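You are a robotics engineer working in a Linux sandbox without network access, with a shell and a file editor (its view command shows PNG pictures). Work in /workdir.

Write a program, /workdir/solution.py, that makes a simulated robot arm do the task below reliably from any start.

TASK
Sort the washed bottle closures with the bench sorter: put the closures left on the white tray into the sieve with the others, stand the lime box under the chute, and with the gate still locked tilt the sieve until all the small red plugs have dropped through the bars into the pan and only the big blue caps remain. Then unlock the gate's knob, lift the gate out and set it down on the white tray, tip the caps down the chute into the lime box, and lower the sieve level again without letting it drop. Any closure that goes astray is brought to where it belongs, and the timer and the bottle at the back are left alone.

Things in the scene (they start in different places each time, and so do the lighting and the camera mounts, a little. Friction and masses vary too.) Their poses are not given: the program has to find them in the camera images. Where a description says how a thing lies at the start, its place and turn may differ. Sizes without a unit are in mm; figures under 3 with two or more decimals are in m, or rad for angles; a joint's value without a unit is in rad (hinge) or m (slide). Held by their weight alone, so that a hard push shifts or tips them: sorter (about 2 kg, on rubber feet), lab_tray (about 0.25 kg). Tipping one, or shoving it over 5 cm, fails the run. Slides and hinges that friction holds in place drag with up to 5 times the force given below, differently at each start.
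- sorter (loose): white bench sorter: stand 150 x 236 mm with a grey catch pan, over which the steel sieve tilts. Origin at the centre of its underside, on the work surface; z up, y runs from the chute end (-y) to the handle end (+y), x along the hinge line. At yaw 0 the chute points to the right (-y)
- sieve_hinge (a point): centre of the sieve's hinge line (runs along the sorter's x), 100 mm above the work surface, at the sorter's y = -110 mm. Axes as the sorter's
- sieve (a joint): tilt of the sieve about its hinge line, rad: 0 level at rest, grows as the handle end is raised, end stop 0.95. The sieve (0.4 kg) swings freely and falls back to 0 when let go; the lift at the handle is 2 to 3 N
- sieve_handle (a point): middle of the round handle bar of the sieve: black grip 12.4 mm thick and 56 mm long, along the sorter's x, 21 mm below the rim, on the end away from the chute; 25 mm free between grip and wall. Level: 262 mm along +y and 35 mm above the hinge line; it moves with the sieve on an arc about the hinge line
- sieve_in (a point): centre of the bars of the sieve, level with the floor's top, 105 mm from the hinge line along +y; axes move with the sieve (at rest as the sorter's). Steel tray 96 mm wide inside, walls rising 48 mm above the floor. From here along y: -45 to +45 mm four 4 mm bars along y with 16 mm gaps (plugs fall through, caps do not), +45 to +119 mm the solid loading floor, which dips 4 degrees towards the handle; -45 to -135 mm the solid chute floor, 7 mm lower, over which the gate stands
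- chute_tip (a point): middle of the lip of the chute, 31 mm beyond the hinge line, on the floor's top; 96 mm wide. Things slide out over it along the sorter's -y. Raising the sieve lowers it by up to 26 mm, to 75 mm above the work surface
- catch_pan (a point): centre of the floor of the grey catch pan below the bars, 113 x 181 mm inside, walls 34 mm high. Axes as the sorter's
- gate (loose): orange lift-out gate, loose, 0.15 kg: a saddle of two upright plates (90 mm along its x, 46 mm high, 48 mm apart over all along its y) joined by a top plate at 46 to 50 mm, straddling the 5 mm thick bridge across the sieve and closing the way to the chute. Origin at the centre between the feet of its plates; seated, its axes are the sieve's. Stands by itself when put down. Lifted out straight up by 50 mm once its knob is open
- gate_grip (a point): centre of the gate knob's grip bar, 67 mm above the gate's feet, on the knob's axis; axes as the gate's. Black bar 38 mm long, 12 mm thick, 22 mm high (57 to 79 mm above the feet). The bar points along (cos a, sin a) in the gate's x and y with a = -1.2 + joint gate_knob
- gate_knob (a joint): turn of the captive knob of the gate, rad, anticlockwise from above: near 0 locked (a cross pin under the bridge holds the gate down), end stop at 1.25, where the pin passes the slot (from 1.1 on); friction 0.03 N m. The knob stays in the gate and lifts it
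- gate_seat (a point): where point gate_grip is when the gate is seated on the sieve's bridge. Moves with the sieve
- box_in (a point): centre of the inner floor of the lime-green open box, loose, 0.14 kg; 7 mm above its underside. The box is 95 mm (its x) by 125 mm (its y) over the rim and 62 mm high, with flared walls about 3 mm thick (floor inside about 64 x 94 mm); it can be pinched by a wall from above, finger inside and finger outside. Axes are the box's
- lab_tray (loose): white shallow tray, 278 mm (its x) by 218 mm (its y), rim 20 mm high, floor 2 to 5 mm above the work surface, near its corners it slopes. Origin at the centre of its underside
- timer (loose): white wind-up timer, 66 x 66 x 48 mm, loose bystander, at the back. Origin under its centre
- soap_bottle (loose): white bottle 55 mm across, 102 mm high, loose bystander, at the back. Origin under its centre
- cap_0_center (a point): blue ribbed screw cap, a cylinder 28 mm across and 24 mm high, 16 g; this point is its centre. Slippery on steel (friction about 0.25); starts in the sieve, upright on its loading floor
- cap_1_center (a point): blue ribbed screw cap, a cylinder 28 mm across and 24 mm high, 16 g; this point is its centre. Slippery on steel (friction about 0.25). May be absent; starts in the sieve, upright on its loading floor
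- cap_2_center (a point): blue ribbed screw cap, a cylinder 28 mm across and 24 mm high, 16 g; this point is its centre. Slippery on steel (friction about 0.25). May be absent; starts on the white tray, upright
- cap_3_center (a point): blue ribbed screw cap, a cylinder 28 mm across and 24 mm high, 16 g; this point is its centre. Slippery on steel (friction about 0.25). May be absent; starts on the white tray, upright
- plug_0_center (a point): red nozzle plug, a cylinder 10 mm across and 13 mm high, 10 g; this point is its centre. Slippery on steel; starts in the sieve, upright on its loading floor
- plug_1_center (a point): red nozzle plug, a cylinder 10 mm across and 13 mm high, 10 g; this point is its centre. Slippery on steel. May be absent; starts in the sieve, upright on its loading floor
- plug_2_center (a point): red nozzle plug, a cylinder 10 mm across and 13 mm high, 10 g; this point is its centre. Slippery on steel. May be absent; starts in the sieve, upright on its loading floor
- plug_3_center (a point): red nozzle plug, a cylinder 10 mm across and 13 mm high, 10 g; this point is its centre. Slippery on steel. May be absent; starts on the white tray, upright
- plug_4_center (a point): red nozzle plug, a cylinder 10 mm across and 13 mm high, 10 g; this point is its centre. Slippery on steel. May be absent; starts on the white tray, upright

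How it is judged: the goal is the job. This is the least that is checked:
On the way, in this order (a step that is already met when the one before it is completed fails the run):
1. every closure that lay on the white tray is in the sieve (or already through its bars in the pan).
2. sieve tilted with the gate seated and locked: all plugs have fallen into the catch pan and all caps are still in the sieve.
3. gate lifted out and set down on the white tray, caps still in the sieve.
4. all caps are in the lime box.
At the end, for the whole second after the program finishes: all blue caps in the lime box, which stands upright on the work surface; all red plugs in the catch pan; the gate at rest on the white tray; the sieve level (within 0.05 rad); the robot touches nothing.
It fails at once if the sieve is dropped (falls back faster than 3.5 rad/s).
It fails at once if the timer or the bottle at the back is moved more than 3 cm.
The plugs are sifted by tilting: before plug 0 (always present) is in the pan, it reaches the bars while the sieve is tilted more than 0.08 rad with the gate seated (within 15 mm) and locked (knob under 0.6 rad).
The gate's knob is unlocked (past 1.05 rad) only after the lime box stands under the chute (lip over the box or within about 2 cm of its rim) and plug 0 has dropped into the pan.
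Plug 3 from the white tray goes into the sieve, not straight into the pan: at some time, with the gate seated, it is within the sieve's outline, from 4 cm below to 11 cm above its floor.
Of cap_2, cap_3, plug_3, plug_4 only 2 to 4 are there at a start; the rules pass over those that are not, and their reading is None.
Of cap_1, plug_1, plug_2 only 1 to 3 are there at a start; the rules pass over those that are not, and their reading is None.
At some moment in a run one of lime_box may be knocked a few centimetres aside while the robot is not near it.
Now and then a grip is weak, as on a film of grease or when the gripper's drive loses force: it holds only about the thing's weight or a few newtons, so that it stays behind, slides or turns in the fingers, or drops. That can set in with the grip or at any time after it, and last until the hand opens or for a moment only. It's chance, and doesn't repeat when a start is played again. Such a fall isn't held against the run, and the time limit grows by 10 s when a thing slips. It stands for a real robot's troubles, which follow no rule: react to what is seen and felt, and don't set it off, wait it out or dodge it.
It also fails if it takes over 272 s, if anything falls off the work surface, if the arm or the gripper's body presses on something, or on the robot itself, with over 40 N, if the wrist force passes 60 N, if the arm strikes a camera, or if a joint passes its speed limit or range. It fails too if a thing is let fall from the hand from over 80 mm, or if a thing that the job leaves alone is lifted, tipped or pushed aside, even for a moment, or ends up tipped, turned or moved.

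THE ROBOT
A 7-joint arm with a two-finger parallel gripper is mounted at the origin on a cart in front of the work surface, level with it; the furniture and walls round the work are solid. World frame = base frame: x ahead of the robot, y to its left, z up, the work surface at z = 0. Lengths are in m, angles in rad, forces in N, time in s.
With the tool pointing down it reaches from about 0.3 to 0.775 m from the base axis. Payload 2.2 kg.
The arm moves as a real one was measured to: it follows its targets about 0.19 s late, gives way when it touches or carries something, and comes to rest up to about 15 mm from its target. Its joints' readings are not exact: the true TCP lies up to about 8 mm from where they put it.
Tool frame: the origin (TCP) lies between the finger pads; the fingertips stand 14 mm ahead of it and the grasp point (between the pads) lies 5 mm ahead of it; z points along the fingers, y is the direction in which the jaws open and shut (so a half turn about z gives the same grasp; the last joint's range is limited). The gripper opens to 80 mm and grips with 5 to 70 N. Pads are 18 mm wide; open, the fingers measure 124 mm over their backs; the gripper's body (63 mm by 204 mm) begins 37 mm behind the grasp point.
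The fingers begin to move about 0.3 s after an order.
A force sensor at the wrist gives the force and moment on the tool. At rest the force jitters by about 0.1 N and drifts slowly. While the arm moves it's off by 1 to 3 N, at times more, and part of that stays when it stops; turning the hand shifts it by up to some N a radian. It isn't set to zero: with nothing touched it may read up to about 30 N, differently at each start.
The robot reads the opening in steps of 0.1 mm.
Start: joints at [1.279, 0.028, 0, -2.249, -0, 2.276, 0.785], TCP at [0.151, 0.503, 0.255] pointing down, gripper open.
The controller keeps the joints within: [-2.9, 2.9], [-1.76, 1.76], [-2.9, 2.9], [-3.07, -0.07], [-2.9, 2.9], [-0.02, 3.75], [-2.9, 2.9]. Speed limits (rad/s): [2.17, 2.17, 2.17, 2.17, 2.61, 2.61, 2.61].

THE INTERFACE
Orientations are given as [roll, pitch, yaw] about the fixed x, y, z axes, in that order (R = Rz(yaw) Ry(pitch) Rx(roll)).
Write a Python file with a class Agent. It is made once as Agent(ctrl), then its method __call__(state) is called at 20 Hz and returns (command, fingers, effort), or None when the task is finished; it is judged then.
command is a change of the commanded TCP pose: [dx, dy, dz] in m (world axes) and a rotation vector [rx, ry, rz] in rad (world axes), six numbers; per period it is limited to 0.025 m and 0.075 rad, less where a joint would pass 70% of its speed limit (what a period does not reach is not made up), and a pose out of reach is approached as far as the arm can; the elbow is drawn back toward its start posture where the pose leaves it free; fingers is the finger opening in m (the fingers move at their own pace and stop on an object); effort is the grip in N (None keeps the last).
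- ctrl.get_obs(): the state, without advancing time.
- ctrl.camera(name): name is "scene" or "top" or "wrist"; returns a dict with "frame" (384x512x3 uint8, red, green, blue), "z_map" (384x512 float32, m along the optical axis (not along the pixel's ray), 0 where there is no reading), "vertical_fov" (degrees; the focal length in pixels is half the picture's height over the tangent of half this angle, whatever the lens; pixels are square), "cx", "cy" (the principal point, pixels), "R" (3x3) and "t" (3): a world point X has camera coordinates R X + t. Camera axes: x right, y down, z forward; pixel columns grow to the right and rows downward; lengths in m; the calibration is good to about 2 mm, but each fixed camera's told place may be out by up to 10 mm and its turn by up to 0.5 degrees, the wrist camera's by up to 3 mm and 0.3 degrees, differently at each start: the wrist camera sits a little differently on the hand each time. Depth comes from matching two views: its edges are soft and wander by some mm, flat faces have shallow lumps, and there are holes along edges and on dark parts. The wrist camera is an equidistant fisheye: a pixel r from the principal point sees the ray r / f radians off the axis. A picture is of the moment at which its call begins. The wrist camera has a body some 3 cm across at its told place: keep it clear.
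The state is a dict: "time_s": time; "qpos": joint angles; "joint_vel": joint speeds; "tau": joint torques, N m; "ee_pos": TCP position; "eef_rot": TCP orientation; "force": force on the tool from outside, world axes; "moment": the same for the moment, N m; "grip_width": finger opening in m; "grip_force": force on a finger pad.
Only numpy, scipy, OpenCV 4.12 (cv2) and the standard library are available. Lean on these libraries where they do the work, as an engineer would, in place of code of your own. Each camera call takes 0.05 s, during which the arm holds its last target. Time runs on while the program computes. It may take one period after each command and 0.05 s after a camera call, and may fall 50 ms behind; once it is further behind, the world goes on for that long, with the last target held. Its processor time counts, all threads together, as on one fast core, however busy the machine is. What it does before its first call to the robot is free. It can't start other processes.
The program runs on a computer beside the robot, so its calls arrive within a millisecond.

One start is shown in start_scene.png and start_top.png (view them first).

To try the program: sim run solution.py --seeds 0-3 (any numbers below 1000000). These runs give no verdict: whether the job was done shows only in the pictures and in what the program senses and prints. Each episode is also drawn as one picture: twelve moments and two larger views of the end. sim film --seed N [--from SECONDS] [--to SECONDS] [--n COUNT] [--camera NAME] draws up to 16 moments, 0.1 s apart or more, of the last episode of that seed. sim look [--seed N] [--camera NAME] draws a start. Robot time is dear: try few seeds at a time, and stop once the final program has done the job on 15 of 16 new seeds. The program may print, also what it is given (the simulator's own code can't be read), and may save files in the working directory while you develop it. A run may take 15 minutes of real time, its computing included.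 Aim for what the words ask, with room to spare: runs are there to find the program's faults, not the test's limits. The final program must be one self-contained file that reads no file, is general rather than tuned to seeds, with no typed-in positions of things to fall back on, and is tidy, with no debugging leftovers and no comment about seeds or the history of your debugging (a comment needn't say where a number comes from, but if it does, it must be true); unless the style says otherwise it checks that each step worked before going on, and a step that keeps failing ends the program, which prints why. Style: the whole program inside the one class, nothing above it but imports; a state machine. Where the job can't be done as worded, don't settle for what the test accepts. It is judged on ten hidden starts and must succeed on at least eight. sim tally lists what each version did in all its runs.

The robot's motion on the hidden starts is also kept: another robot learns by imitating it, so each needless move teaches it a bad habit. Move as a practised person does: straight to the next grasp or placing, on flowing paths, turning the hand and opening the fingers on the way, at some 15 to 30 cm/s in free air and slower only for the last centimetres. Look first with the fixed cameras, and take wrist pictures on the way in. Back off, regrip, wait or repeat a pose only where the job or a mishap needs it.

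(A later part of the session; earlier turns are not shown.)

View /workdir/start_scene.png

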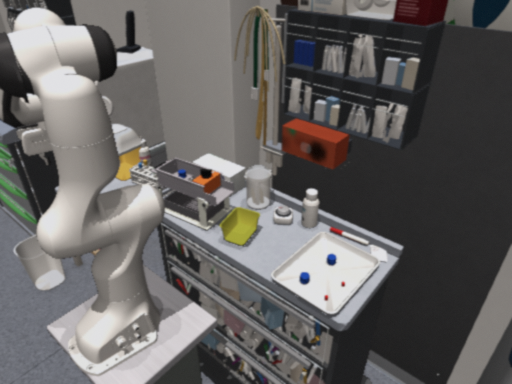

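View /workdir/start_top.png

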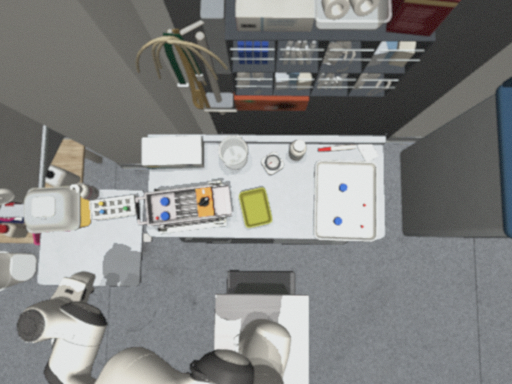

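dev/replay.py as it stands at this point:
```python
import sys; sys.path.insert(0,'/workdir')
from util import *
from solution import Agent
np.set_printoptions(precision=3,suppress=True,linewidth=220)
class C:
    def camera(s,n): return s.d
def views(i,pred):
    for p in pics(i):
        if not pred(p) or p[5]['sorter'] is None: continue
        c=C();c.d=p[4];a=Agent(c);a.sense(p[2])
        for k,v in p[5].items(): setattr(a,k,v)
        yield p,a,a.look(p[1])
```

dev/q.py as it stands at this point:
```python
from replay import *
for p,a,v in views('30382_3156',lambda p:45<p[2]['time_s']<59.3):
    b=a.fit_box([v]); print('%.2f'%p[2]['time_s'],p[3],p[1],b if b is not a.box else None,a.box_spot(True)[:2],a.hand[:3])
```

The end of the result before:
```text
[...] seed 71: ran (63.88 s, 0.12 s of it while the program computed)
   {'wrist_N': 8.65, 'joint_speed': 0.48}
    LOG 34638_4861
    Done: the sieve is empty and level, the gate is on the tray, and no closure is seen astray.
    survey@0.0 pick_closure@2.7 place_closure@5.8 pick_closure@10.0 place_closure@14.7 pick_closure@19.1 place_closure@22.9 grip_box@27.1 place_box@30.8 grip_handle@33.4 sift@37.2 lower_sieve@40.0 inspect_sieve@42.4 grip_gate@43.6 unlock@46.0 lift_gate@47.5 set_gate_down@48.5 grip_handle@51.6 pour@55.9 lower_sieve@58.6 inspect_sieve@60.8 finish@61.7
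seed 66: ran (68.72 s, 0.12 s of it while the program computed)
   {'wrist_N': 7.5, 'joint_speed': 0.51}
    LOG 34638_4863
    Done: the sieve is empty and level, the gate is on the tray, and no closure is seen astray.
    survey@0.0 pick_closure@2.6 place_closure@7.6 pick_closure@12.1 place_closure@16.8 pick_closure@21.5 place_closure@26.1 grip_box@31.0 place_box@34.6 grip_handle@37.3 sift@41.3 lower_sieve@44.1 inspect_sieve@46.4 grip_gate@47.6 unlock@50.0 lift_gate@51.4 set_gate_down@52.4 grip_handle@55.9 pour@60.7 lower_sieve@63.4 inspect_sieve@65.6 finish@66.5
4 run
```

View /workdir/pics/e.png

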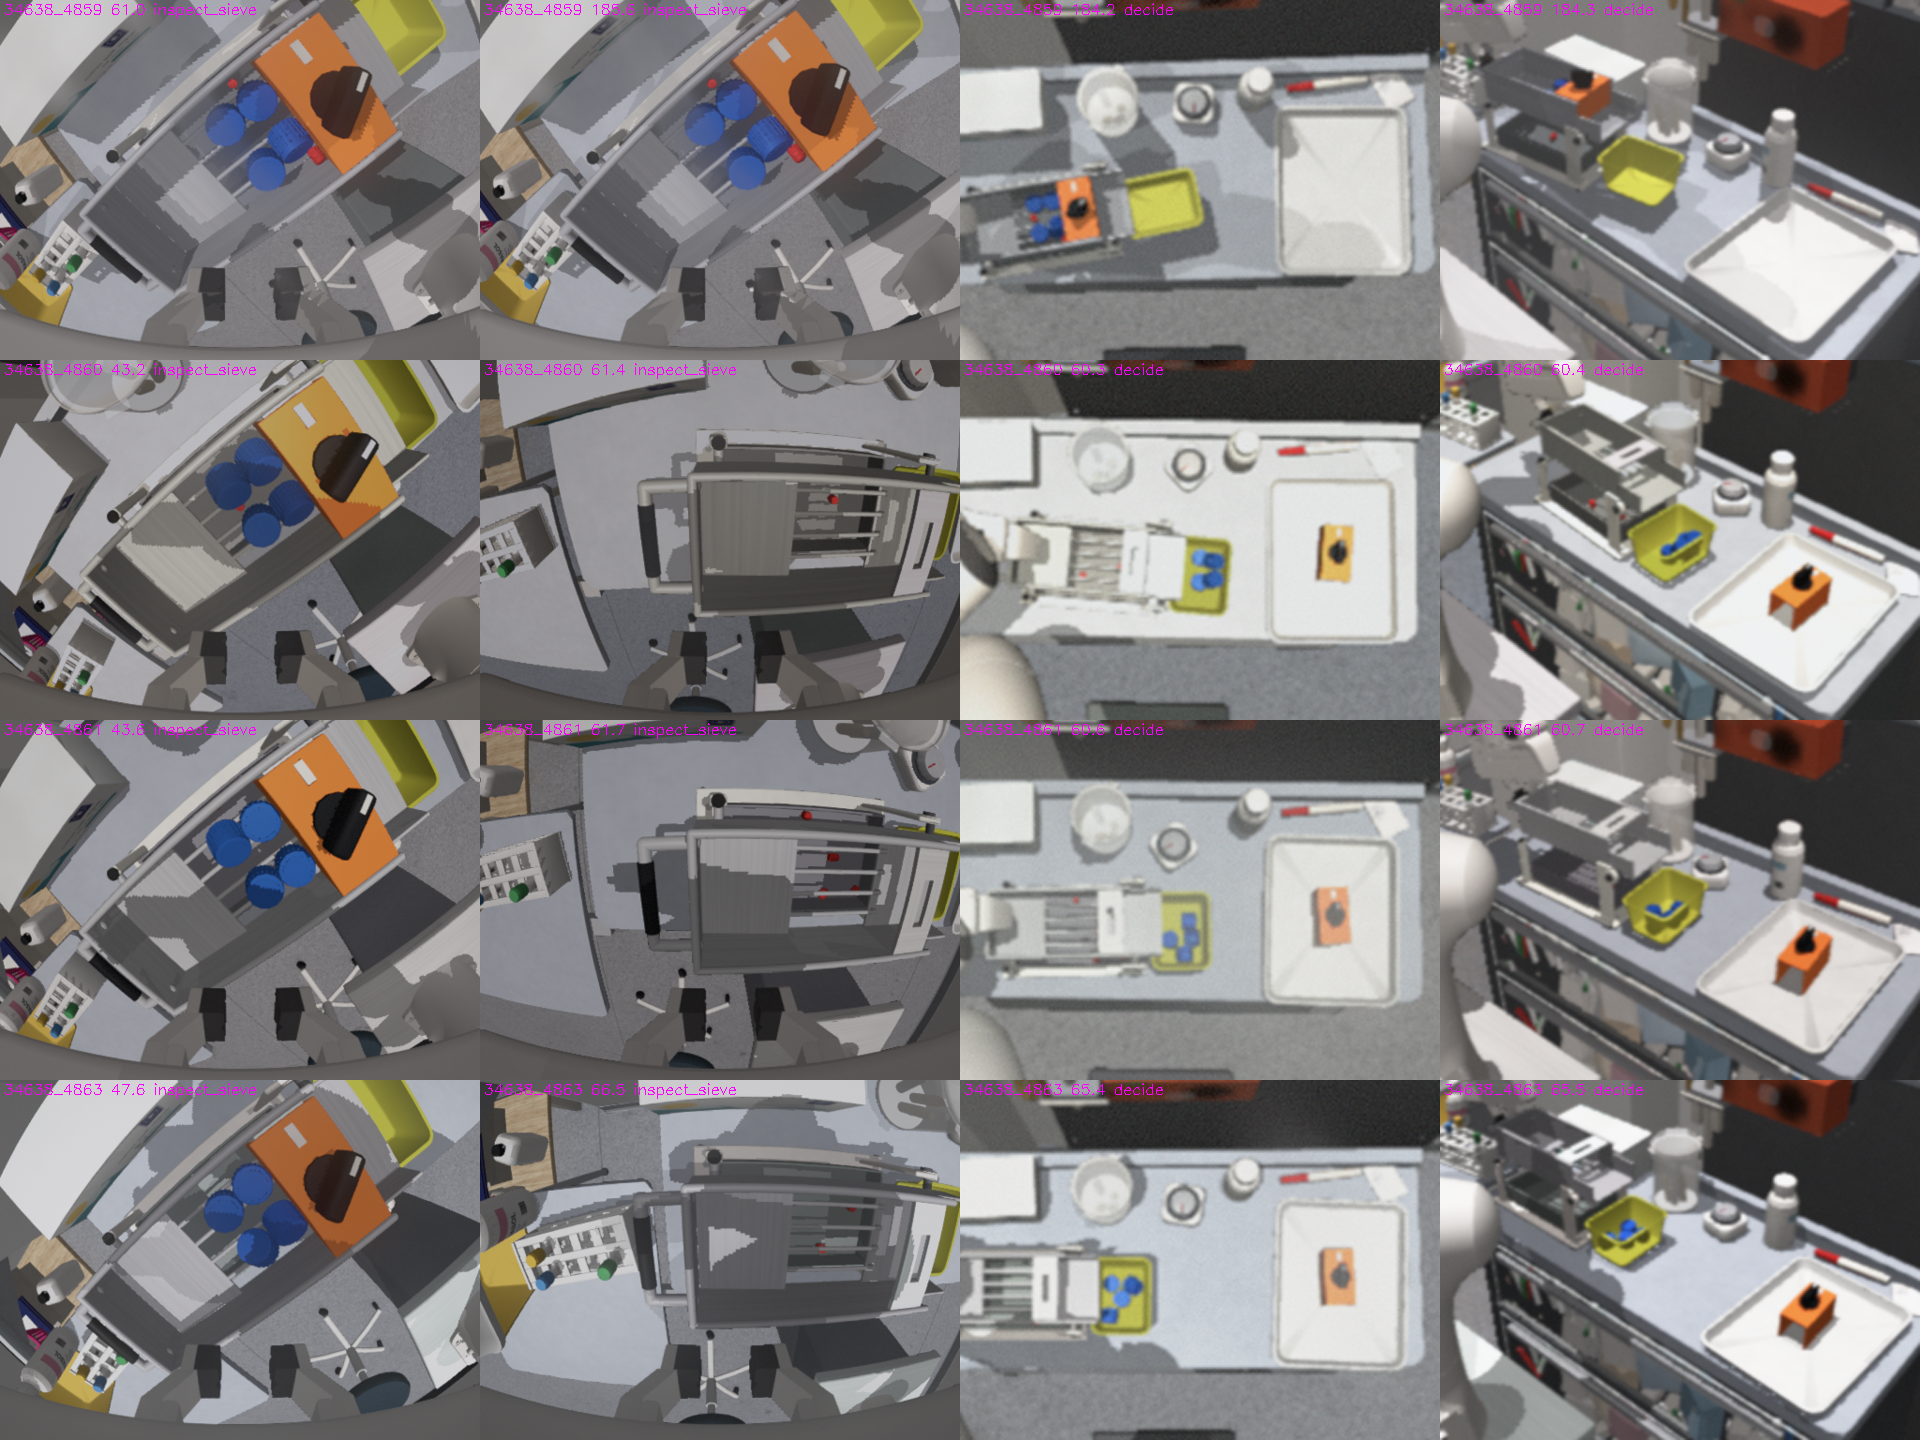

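```bash
cd /workdir/dev; cat > q.py <<'E'
from replay import *
ims=[]
for p,a,v in views('34638_4859',lambda p:p[1]=='wrist' and (p[3]=='inspect_sieve' and p[2]['time_s']<80 or 8<p[2]['time_s']<10.5 or p[3]=='sift' and p[2]['time_s']<58 or 39<p[2]['time_s']<39.8)):
    print('%.1f'%p[2]['time_s'],p[3],[(c.kind,(a.to_local(a.sorter,c.at)*1e3).round().tolist()) for c in a.find_closures(v) if a.in_sorter(c.at)])
    im=p[4]['frame']
    if p[3]=='inspect_sieve': im=im[50:230,190:430]
    ims.append(cv2.resize(im,(640,480),interpolation=cv2.INTER_CUBIC))
while len(ims)%3: ims.append(ims[0]*0)
save('w',np.vstack([np.hstack(ims[i:i+3]) for i in range(0,len(ims),3)]))
L=loadall('/workdir/data/log_34638_4859.pkl');a=Agent(None)
for l in L:
    t=l['st']['time_s']
    if 8.7<t<9.7: print('%.2f'%t,a.pose_in(l['sorter'],l['hand'])[:4],a.pose_in(l['sorter'],l['aim'])[:3],l['F'])
for l in L[900::200]: print('%.0f'%l['st']['time_s'],l['sorter'])
plog('34638_4859',76,92)
E
OPENBLAS_NUM_THREADS=1 python3 q.py
```

View /workdir/pics/w.png

View /workdir/pics/p.png

```text
8.4 place_closure [('cap', [24.0, 175.0, 120.0]), ('cap', [-23.0, 177.0, 119.0]), ('cap', [-24.0, 79.0, 221.0]), ('plug', [31.0, 210.0, 111.0]), ('plug', [2.0, 214.0, 110.0]), ('plug', [-28.0, 212.0, 110.0])]
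8.9 place_closure [('cap', [17.0, 182.0, 120.0]), ('cap', [-19.0, 164.0, 174.0]), ('plug', [28.0, 210.0, 112.0]), ('plug', [-1.0, 214.0, 111.0]), ('plug', [-31.0, 210.0, 111.0])]
39.4 decide [('cap', [20.0, 172.0, 120.0]), ('cap', [20.0, 124.0, 121.0]), ('cap', [-16.0, 134.0, 120.0]), ('cap', [-25.0, 173.0, 119.0]), ('plug', [2.0, 211.0, 110.0]), ('plug', [-29.0, 210.0, 110.0]), ('plug', [-28.0, 190.0, 136.0])]
52.9 sift [('cap', [-22.0, 84.0, 177.0]), ('cap', [6.0, 71.0, 177.0]), ('plug', [36.0, 90.0, 17.0]), ('plug', [11.0, 129.0, 14.0])]
55.0 sift [('cap', [-22.0, 73.0, 187.0]), ('cap', [6.0, 60.0, 187.0]), ('plug', [35.0, 89.0, 16.0]), ('plug', [9.0, 129.0, 13.0])]
57.0 sift [('plug', [33.0, 89.0, 15.0]), ('plug', [8.0, 128.0, 12.0])]
61.0 inspect_sieve [('cap', [20.0, 93.0, 121.0]), ('cap', [-19.0, 95.0, 120.0]), ('plug', [40.0, 90.0, 17.0]), ('plug', [-39.0, 72.0, 120.0])]
75.3 inspect_sieve [('cap', [20.0, 93.0, 121.0]), ('cap', [-19.0, 95.0, 120.0]), ('plug', [40.0, 90.0, 17.0]), ('plug', [-39.0, 72.0, 120.0])]
8.72 [-0.028  0.145  0.207 -0.396] [-0.018  0.17   0.164] [ 1.462  0.88  -1.077]
8.77 [-0.027  0.153  0.2   -0.4  ] [-0.018  0.17   0.161] [ 1.097  1.504 -2.058]
8.82 [-0.027  0.159  0.193 -0.403] [-0.018  0.17   0.16 ] [ 1.157  1.015 -2.805]
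8.87 [-0.025  0.163  0.185 -0.404] [-0.018  0.17   0.156] [ 1.558  0.435 -3.096]
8.97 [-0.024  0.166  0.174 -0.405] [-0.018  0.17   0.151] [ 0.348 -0.704 -0.181]
9.02 [-0.023  0.167  0.169 -0.406] [-0.018  0.17   0.149] [ 0.363 -0.976 -0.341]
9.07 [-0.022  0.166  0.167 -0.407] [-0.018  0.17   0.146] [-0.189 -0.583 -0.565]
9.12 [-0.021  0.166  0.164 -0.407] [-0.018  0.17   0.144] [-0.376 -0.571 -0.05 ]
9.17 [-0.02   0.165  0.162 -0.408] [-0.018  0.17   0.141] [-0.062 -1.034  0.571]
9.22 [-0.019  0.165  0.161 -0.408] [-0.018  0.17   0.139] [-0.044 -1.607  0.537]
9.27 [-0.018  0.166  0.159 -0.407] [-0.018  0.17   0.136] [-0.059 -1.654  0.587]
9.32 [-0.018  0.166  0.157 -0.406] [-0.018  0.17   0.136] [ 0.1   -1.113  0.943]
9.37 [-0.018  0.167  0.156 -0.406] [-0.018  0.17   0.136] [ 0.277 -0.844  0.651]
9.42 [-0.017  0.168  0.154 -0.405] [-0.018  0.17   0.136] [ 0.004 -1.488  4.416]
9.47 [-0.017  0.169  0.155 -0.404] [-0.017  0.169  0.16 ] [-0.45  -2.32   7.662]
9.52 [-0.017  0.169  0.154 -0.404] [-0.017  0.169  0.166] [-0.433 -0.598  2.408]
9.57 [-0.016  0.17   0.154 -0.404] [-0.017  0.169  0.172] [-0.603 -0.399  2.921]
9.62 [-0.016  0.17   0.155 -0.403] [-0.017  0.169  0.178] [-0.389  0.219 -0.278]
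9.67 [-0.016  0.17   0.155 -0.404] [-0.017  0.169  0.184] [-0.071  0.667 -3.572]
47 [0.458 0.087 0.002 0.089]
58 [0.458 0.087 0.003 0.088]
68 [0.458 0.087 0.003 0.088]
79 [0.458 0.087 0.003 0.088]
89 [0.458 0.087 0.003 0.088]
99 [0.457 0.09  0.003 0.089]
110 [0.456 0.092 0.003 0.09 ]
120 [0.456 0.092 0.003 0.09 ]
130 [0.456 0.094 0.003 0.1  ]
141 [0.456 0.094 0.003 0.1  ]
151 [0.46  0.097 0.003 0.118]
161 [0.46  0.097 0.003 0.118]
172 [0.459 0.099 0.003 0.119]
182 [0.459 0.098 0.003 0.119]
```

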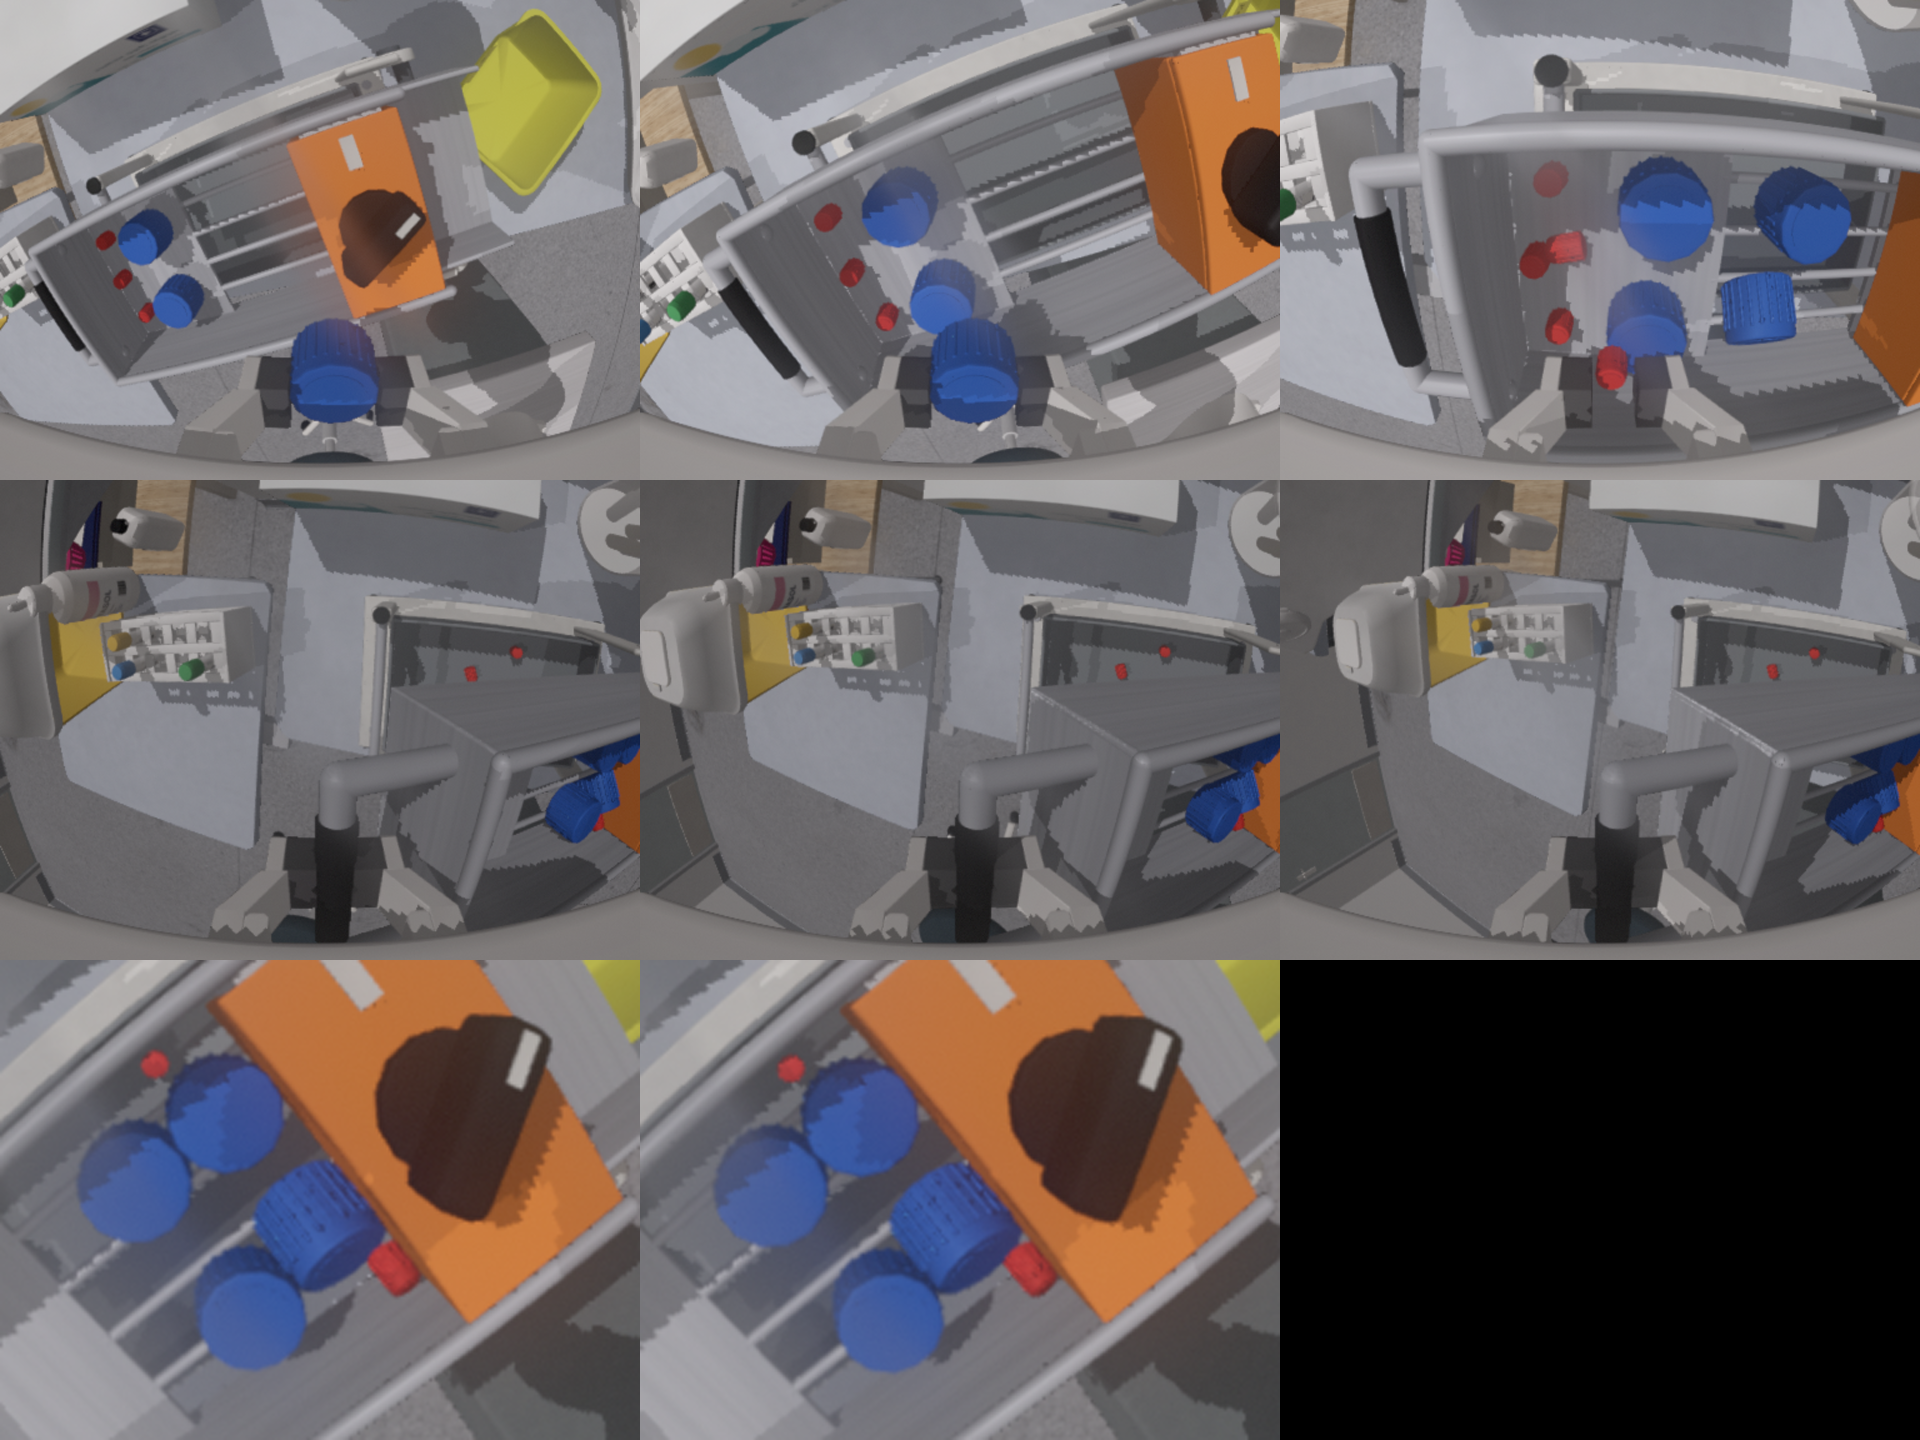

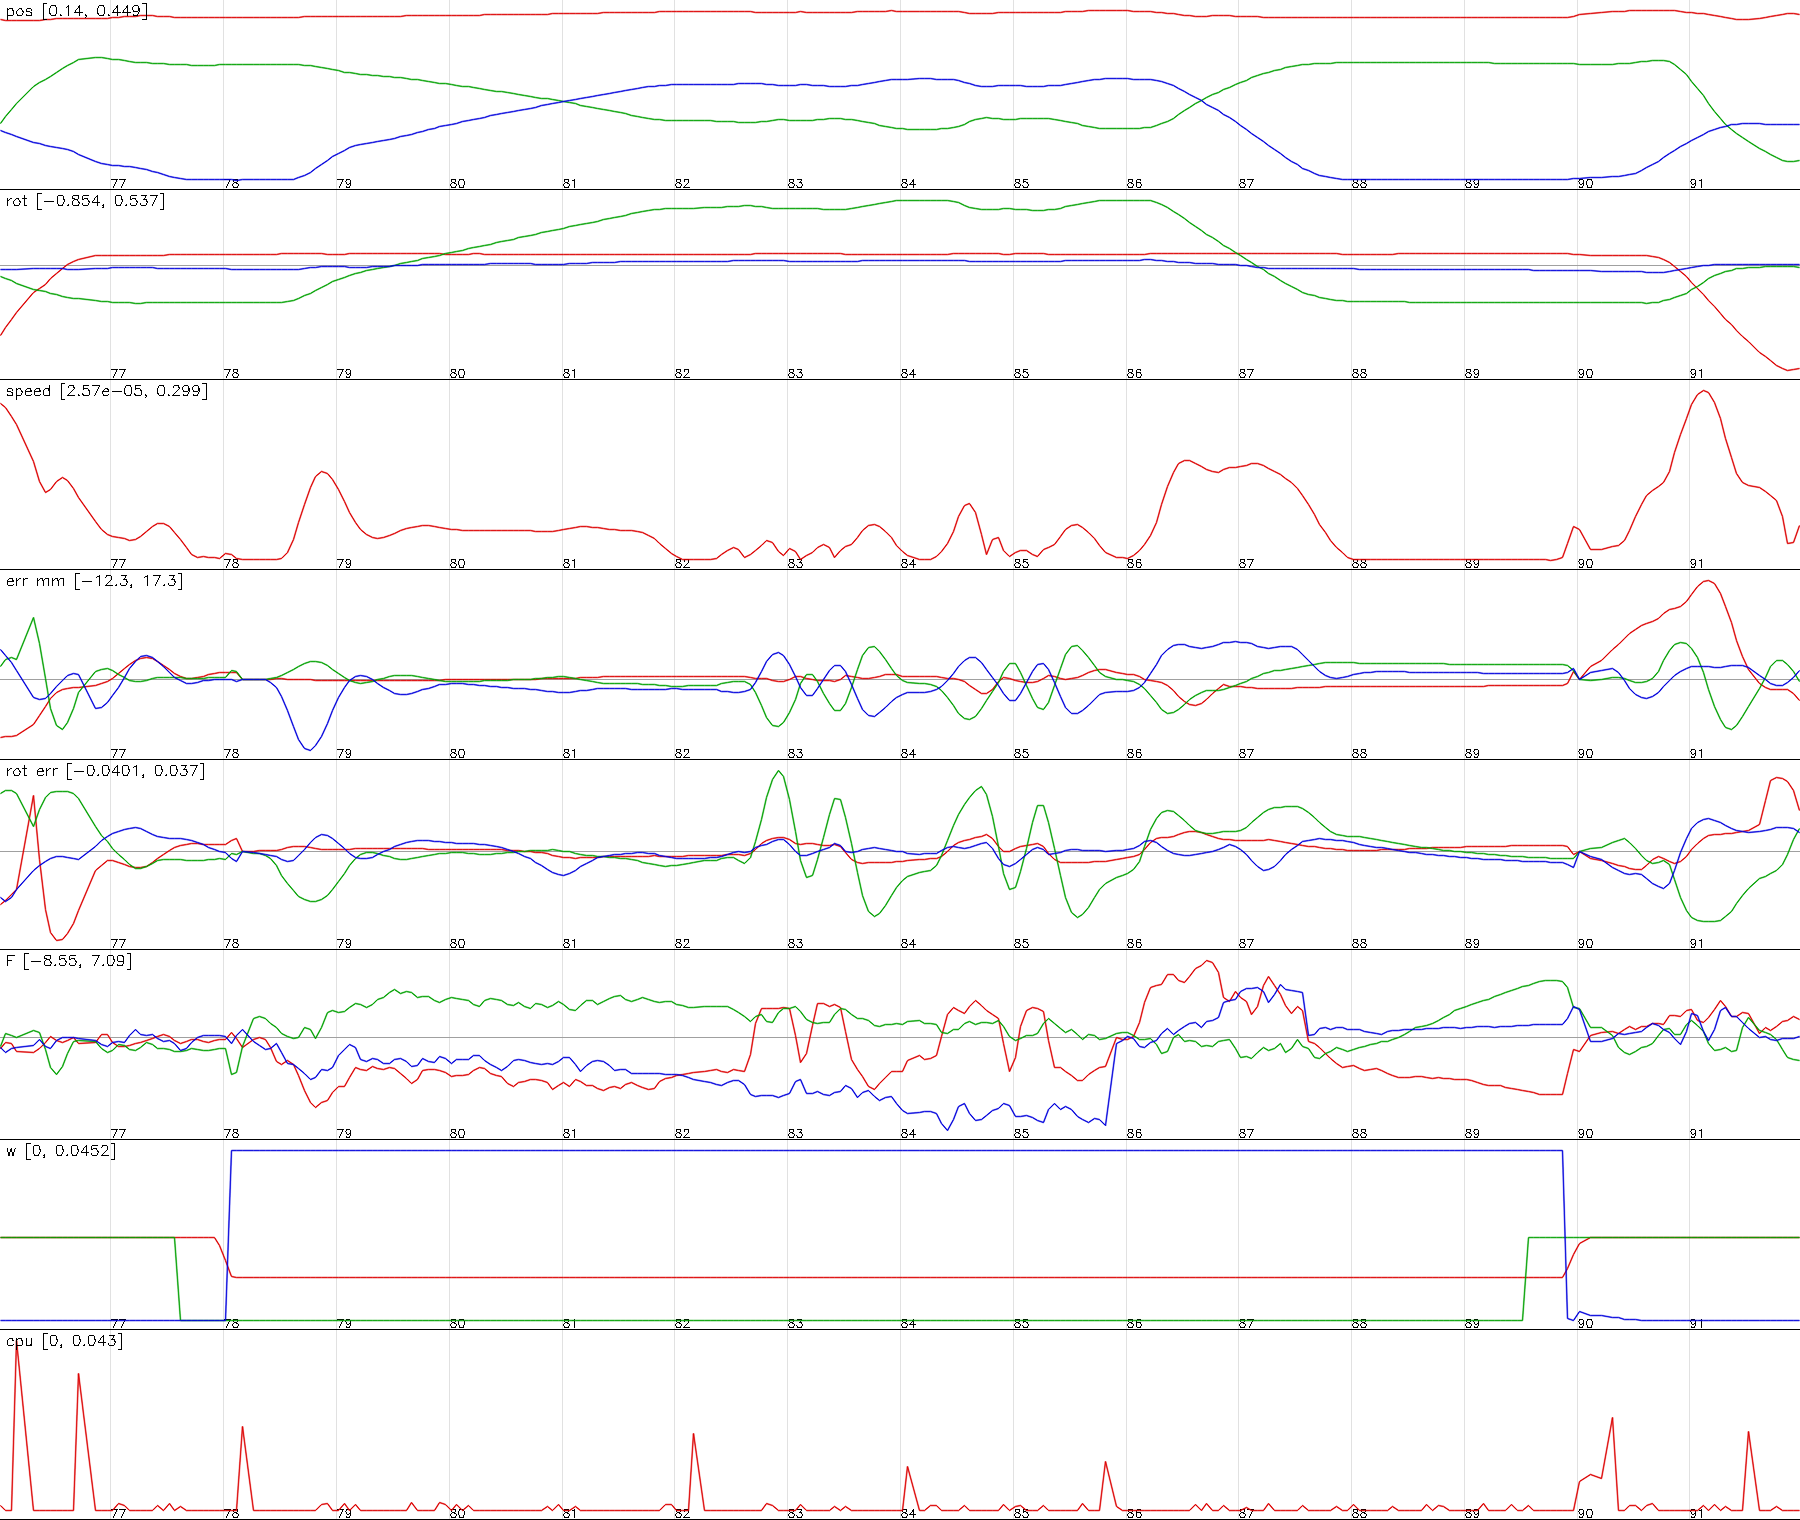

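```bash
cd /workdir/dev; cat > q.py <<'E'
from replay import *
import glob,os
ims=[]
for d in sorted(glob.glob('/workdir/data/[23][0-9]*_*'))[-36:]:
    i=os.path.basename(d); P=[load(f) for f in sorted(glob.glob(d+'/*.pkl'))[:9]]; row=[]
    for p in [P[3],P[1]]+[p for p in P if p[3]=='place_closure'][:1]:
        c=C();c.d=p[4];a=Agent(c);a.sense(p[2]); a.sorter=P[4][5]['sorter']; a.camera_shift=P[4][5]['camera_shift']; v=a.look(p[1]); a.note_load(v)
        row.append(''.join(sorted(k[0] for k,_ in a.loaded)))
        if i=='34638_4859' and p is P[3]:
            m=p[4]['frame'].copy(); m[v.cap]=(0,255,0); m[v.plug]=(255,255,0); save('w',cv2.resize(np.hstack([p[4]['frame'],m]),None,fx=1.8,fy=1.8)); print([(c.kind,a.to_local(a.sorter,c.at)) for c in a.find_closures(v)])
    print(i,row,'' if len(set(row))==1 else '<--')
E
OPENBLAS_NUM_THREADS=1 python3 q.py
```

View /workdir/pics/w.png

```text
26911_1794 ['cpp', 'cpp', 'cpp'] 
26911_1795 ['ccpp', 'ccpp', 'ccpp'] 
26912_1796 ['cpp', 'cpp', 'cpp'] 
26912_1797 ['cpp', 'cpp', 'cpp'] 
27877_2094 ['cpp', 'cpp', 'cpp'] 
27877_2099 ['ccp', 'ccp', 'ccp'] 
27878_2095 ['ccp', 'ccp', 'ccp'] 
27878_2097 ['ccppp', 'ccppp', 'ccppp'] 
28375_2444 ['ccpp', 'ccpp'] 
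28375_2445 ['ccpp', 'ccpp'] 
28824_2546 ['ccpp', 'ccpp'] 
28824_2547 ['ccpp', 'ccpp', 'ccpp'] 
28955_2613 ['ccpp', 'ccpp'] 
29091_2690 ['ccpp', 'ccpp'] 
29440_2816 ['ccpp', 'ccpp', 'ccpp'] 
30081_3034 ['ccppp', 'ccppp', 'ccppp'] 
30381_3155 ['ccppp', 'ccppp', 'ccppp'] 
30382_3156 ['ccppp', 'ccppp', 'ccppp'] 
31468_3717 ['ccppp', 'ccppp', 'ccpp'] <--
31468_3720 ['ccpp', 'ccppp', 'ccppp'] <--
31469_3715 ['ccp', 'ccp', 'ccp'] 
31469_3721 ['ccppp', 'ccppp', 'ccppp'] 
31880_3849 ['ccp', 'ccp', 'ccp'] 
32112_3921 ['ccpp', 'ccpp', 'ccpp'] 
32386_4023 ['ccpp', 'ccpp'] 
[('cap', array([0.024, 0.174, 0.12 ])), ('plug', array([0.001, 0.214, 0.111])), ('plug', array([-0.028,  0.21 ,  0.111])), ('plug', array([0.03 , 0.21 , 0.111]))]
34638_4859 ['cppp', 'ccppp', 'ccppp'] <--
34638_4860 ['ccp', 'ccp', 'ccp'] 
34638_4861 ['ccppp', 'ccppp', 'ccppp'] 
34638_4863 ['ccp', 'ccp', 'ccp']
```

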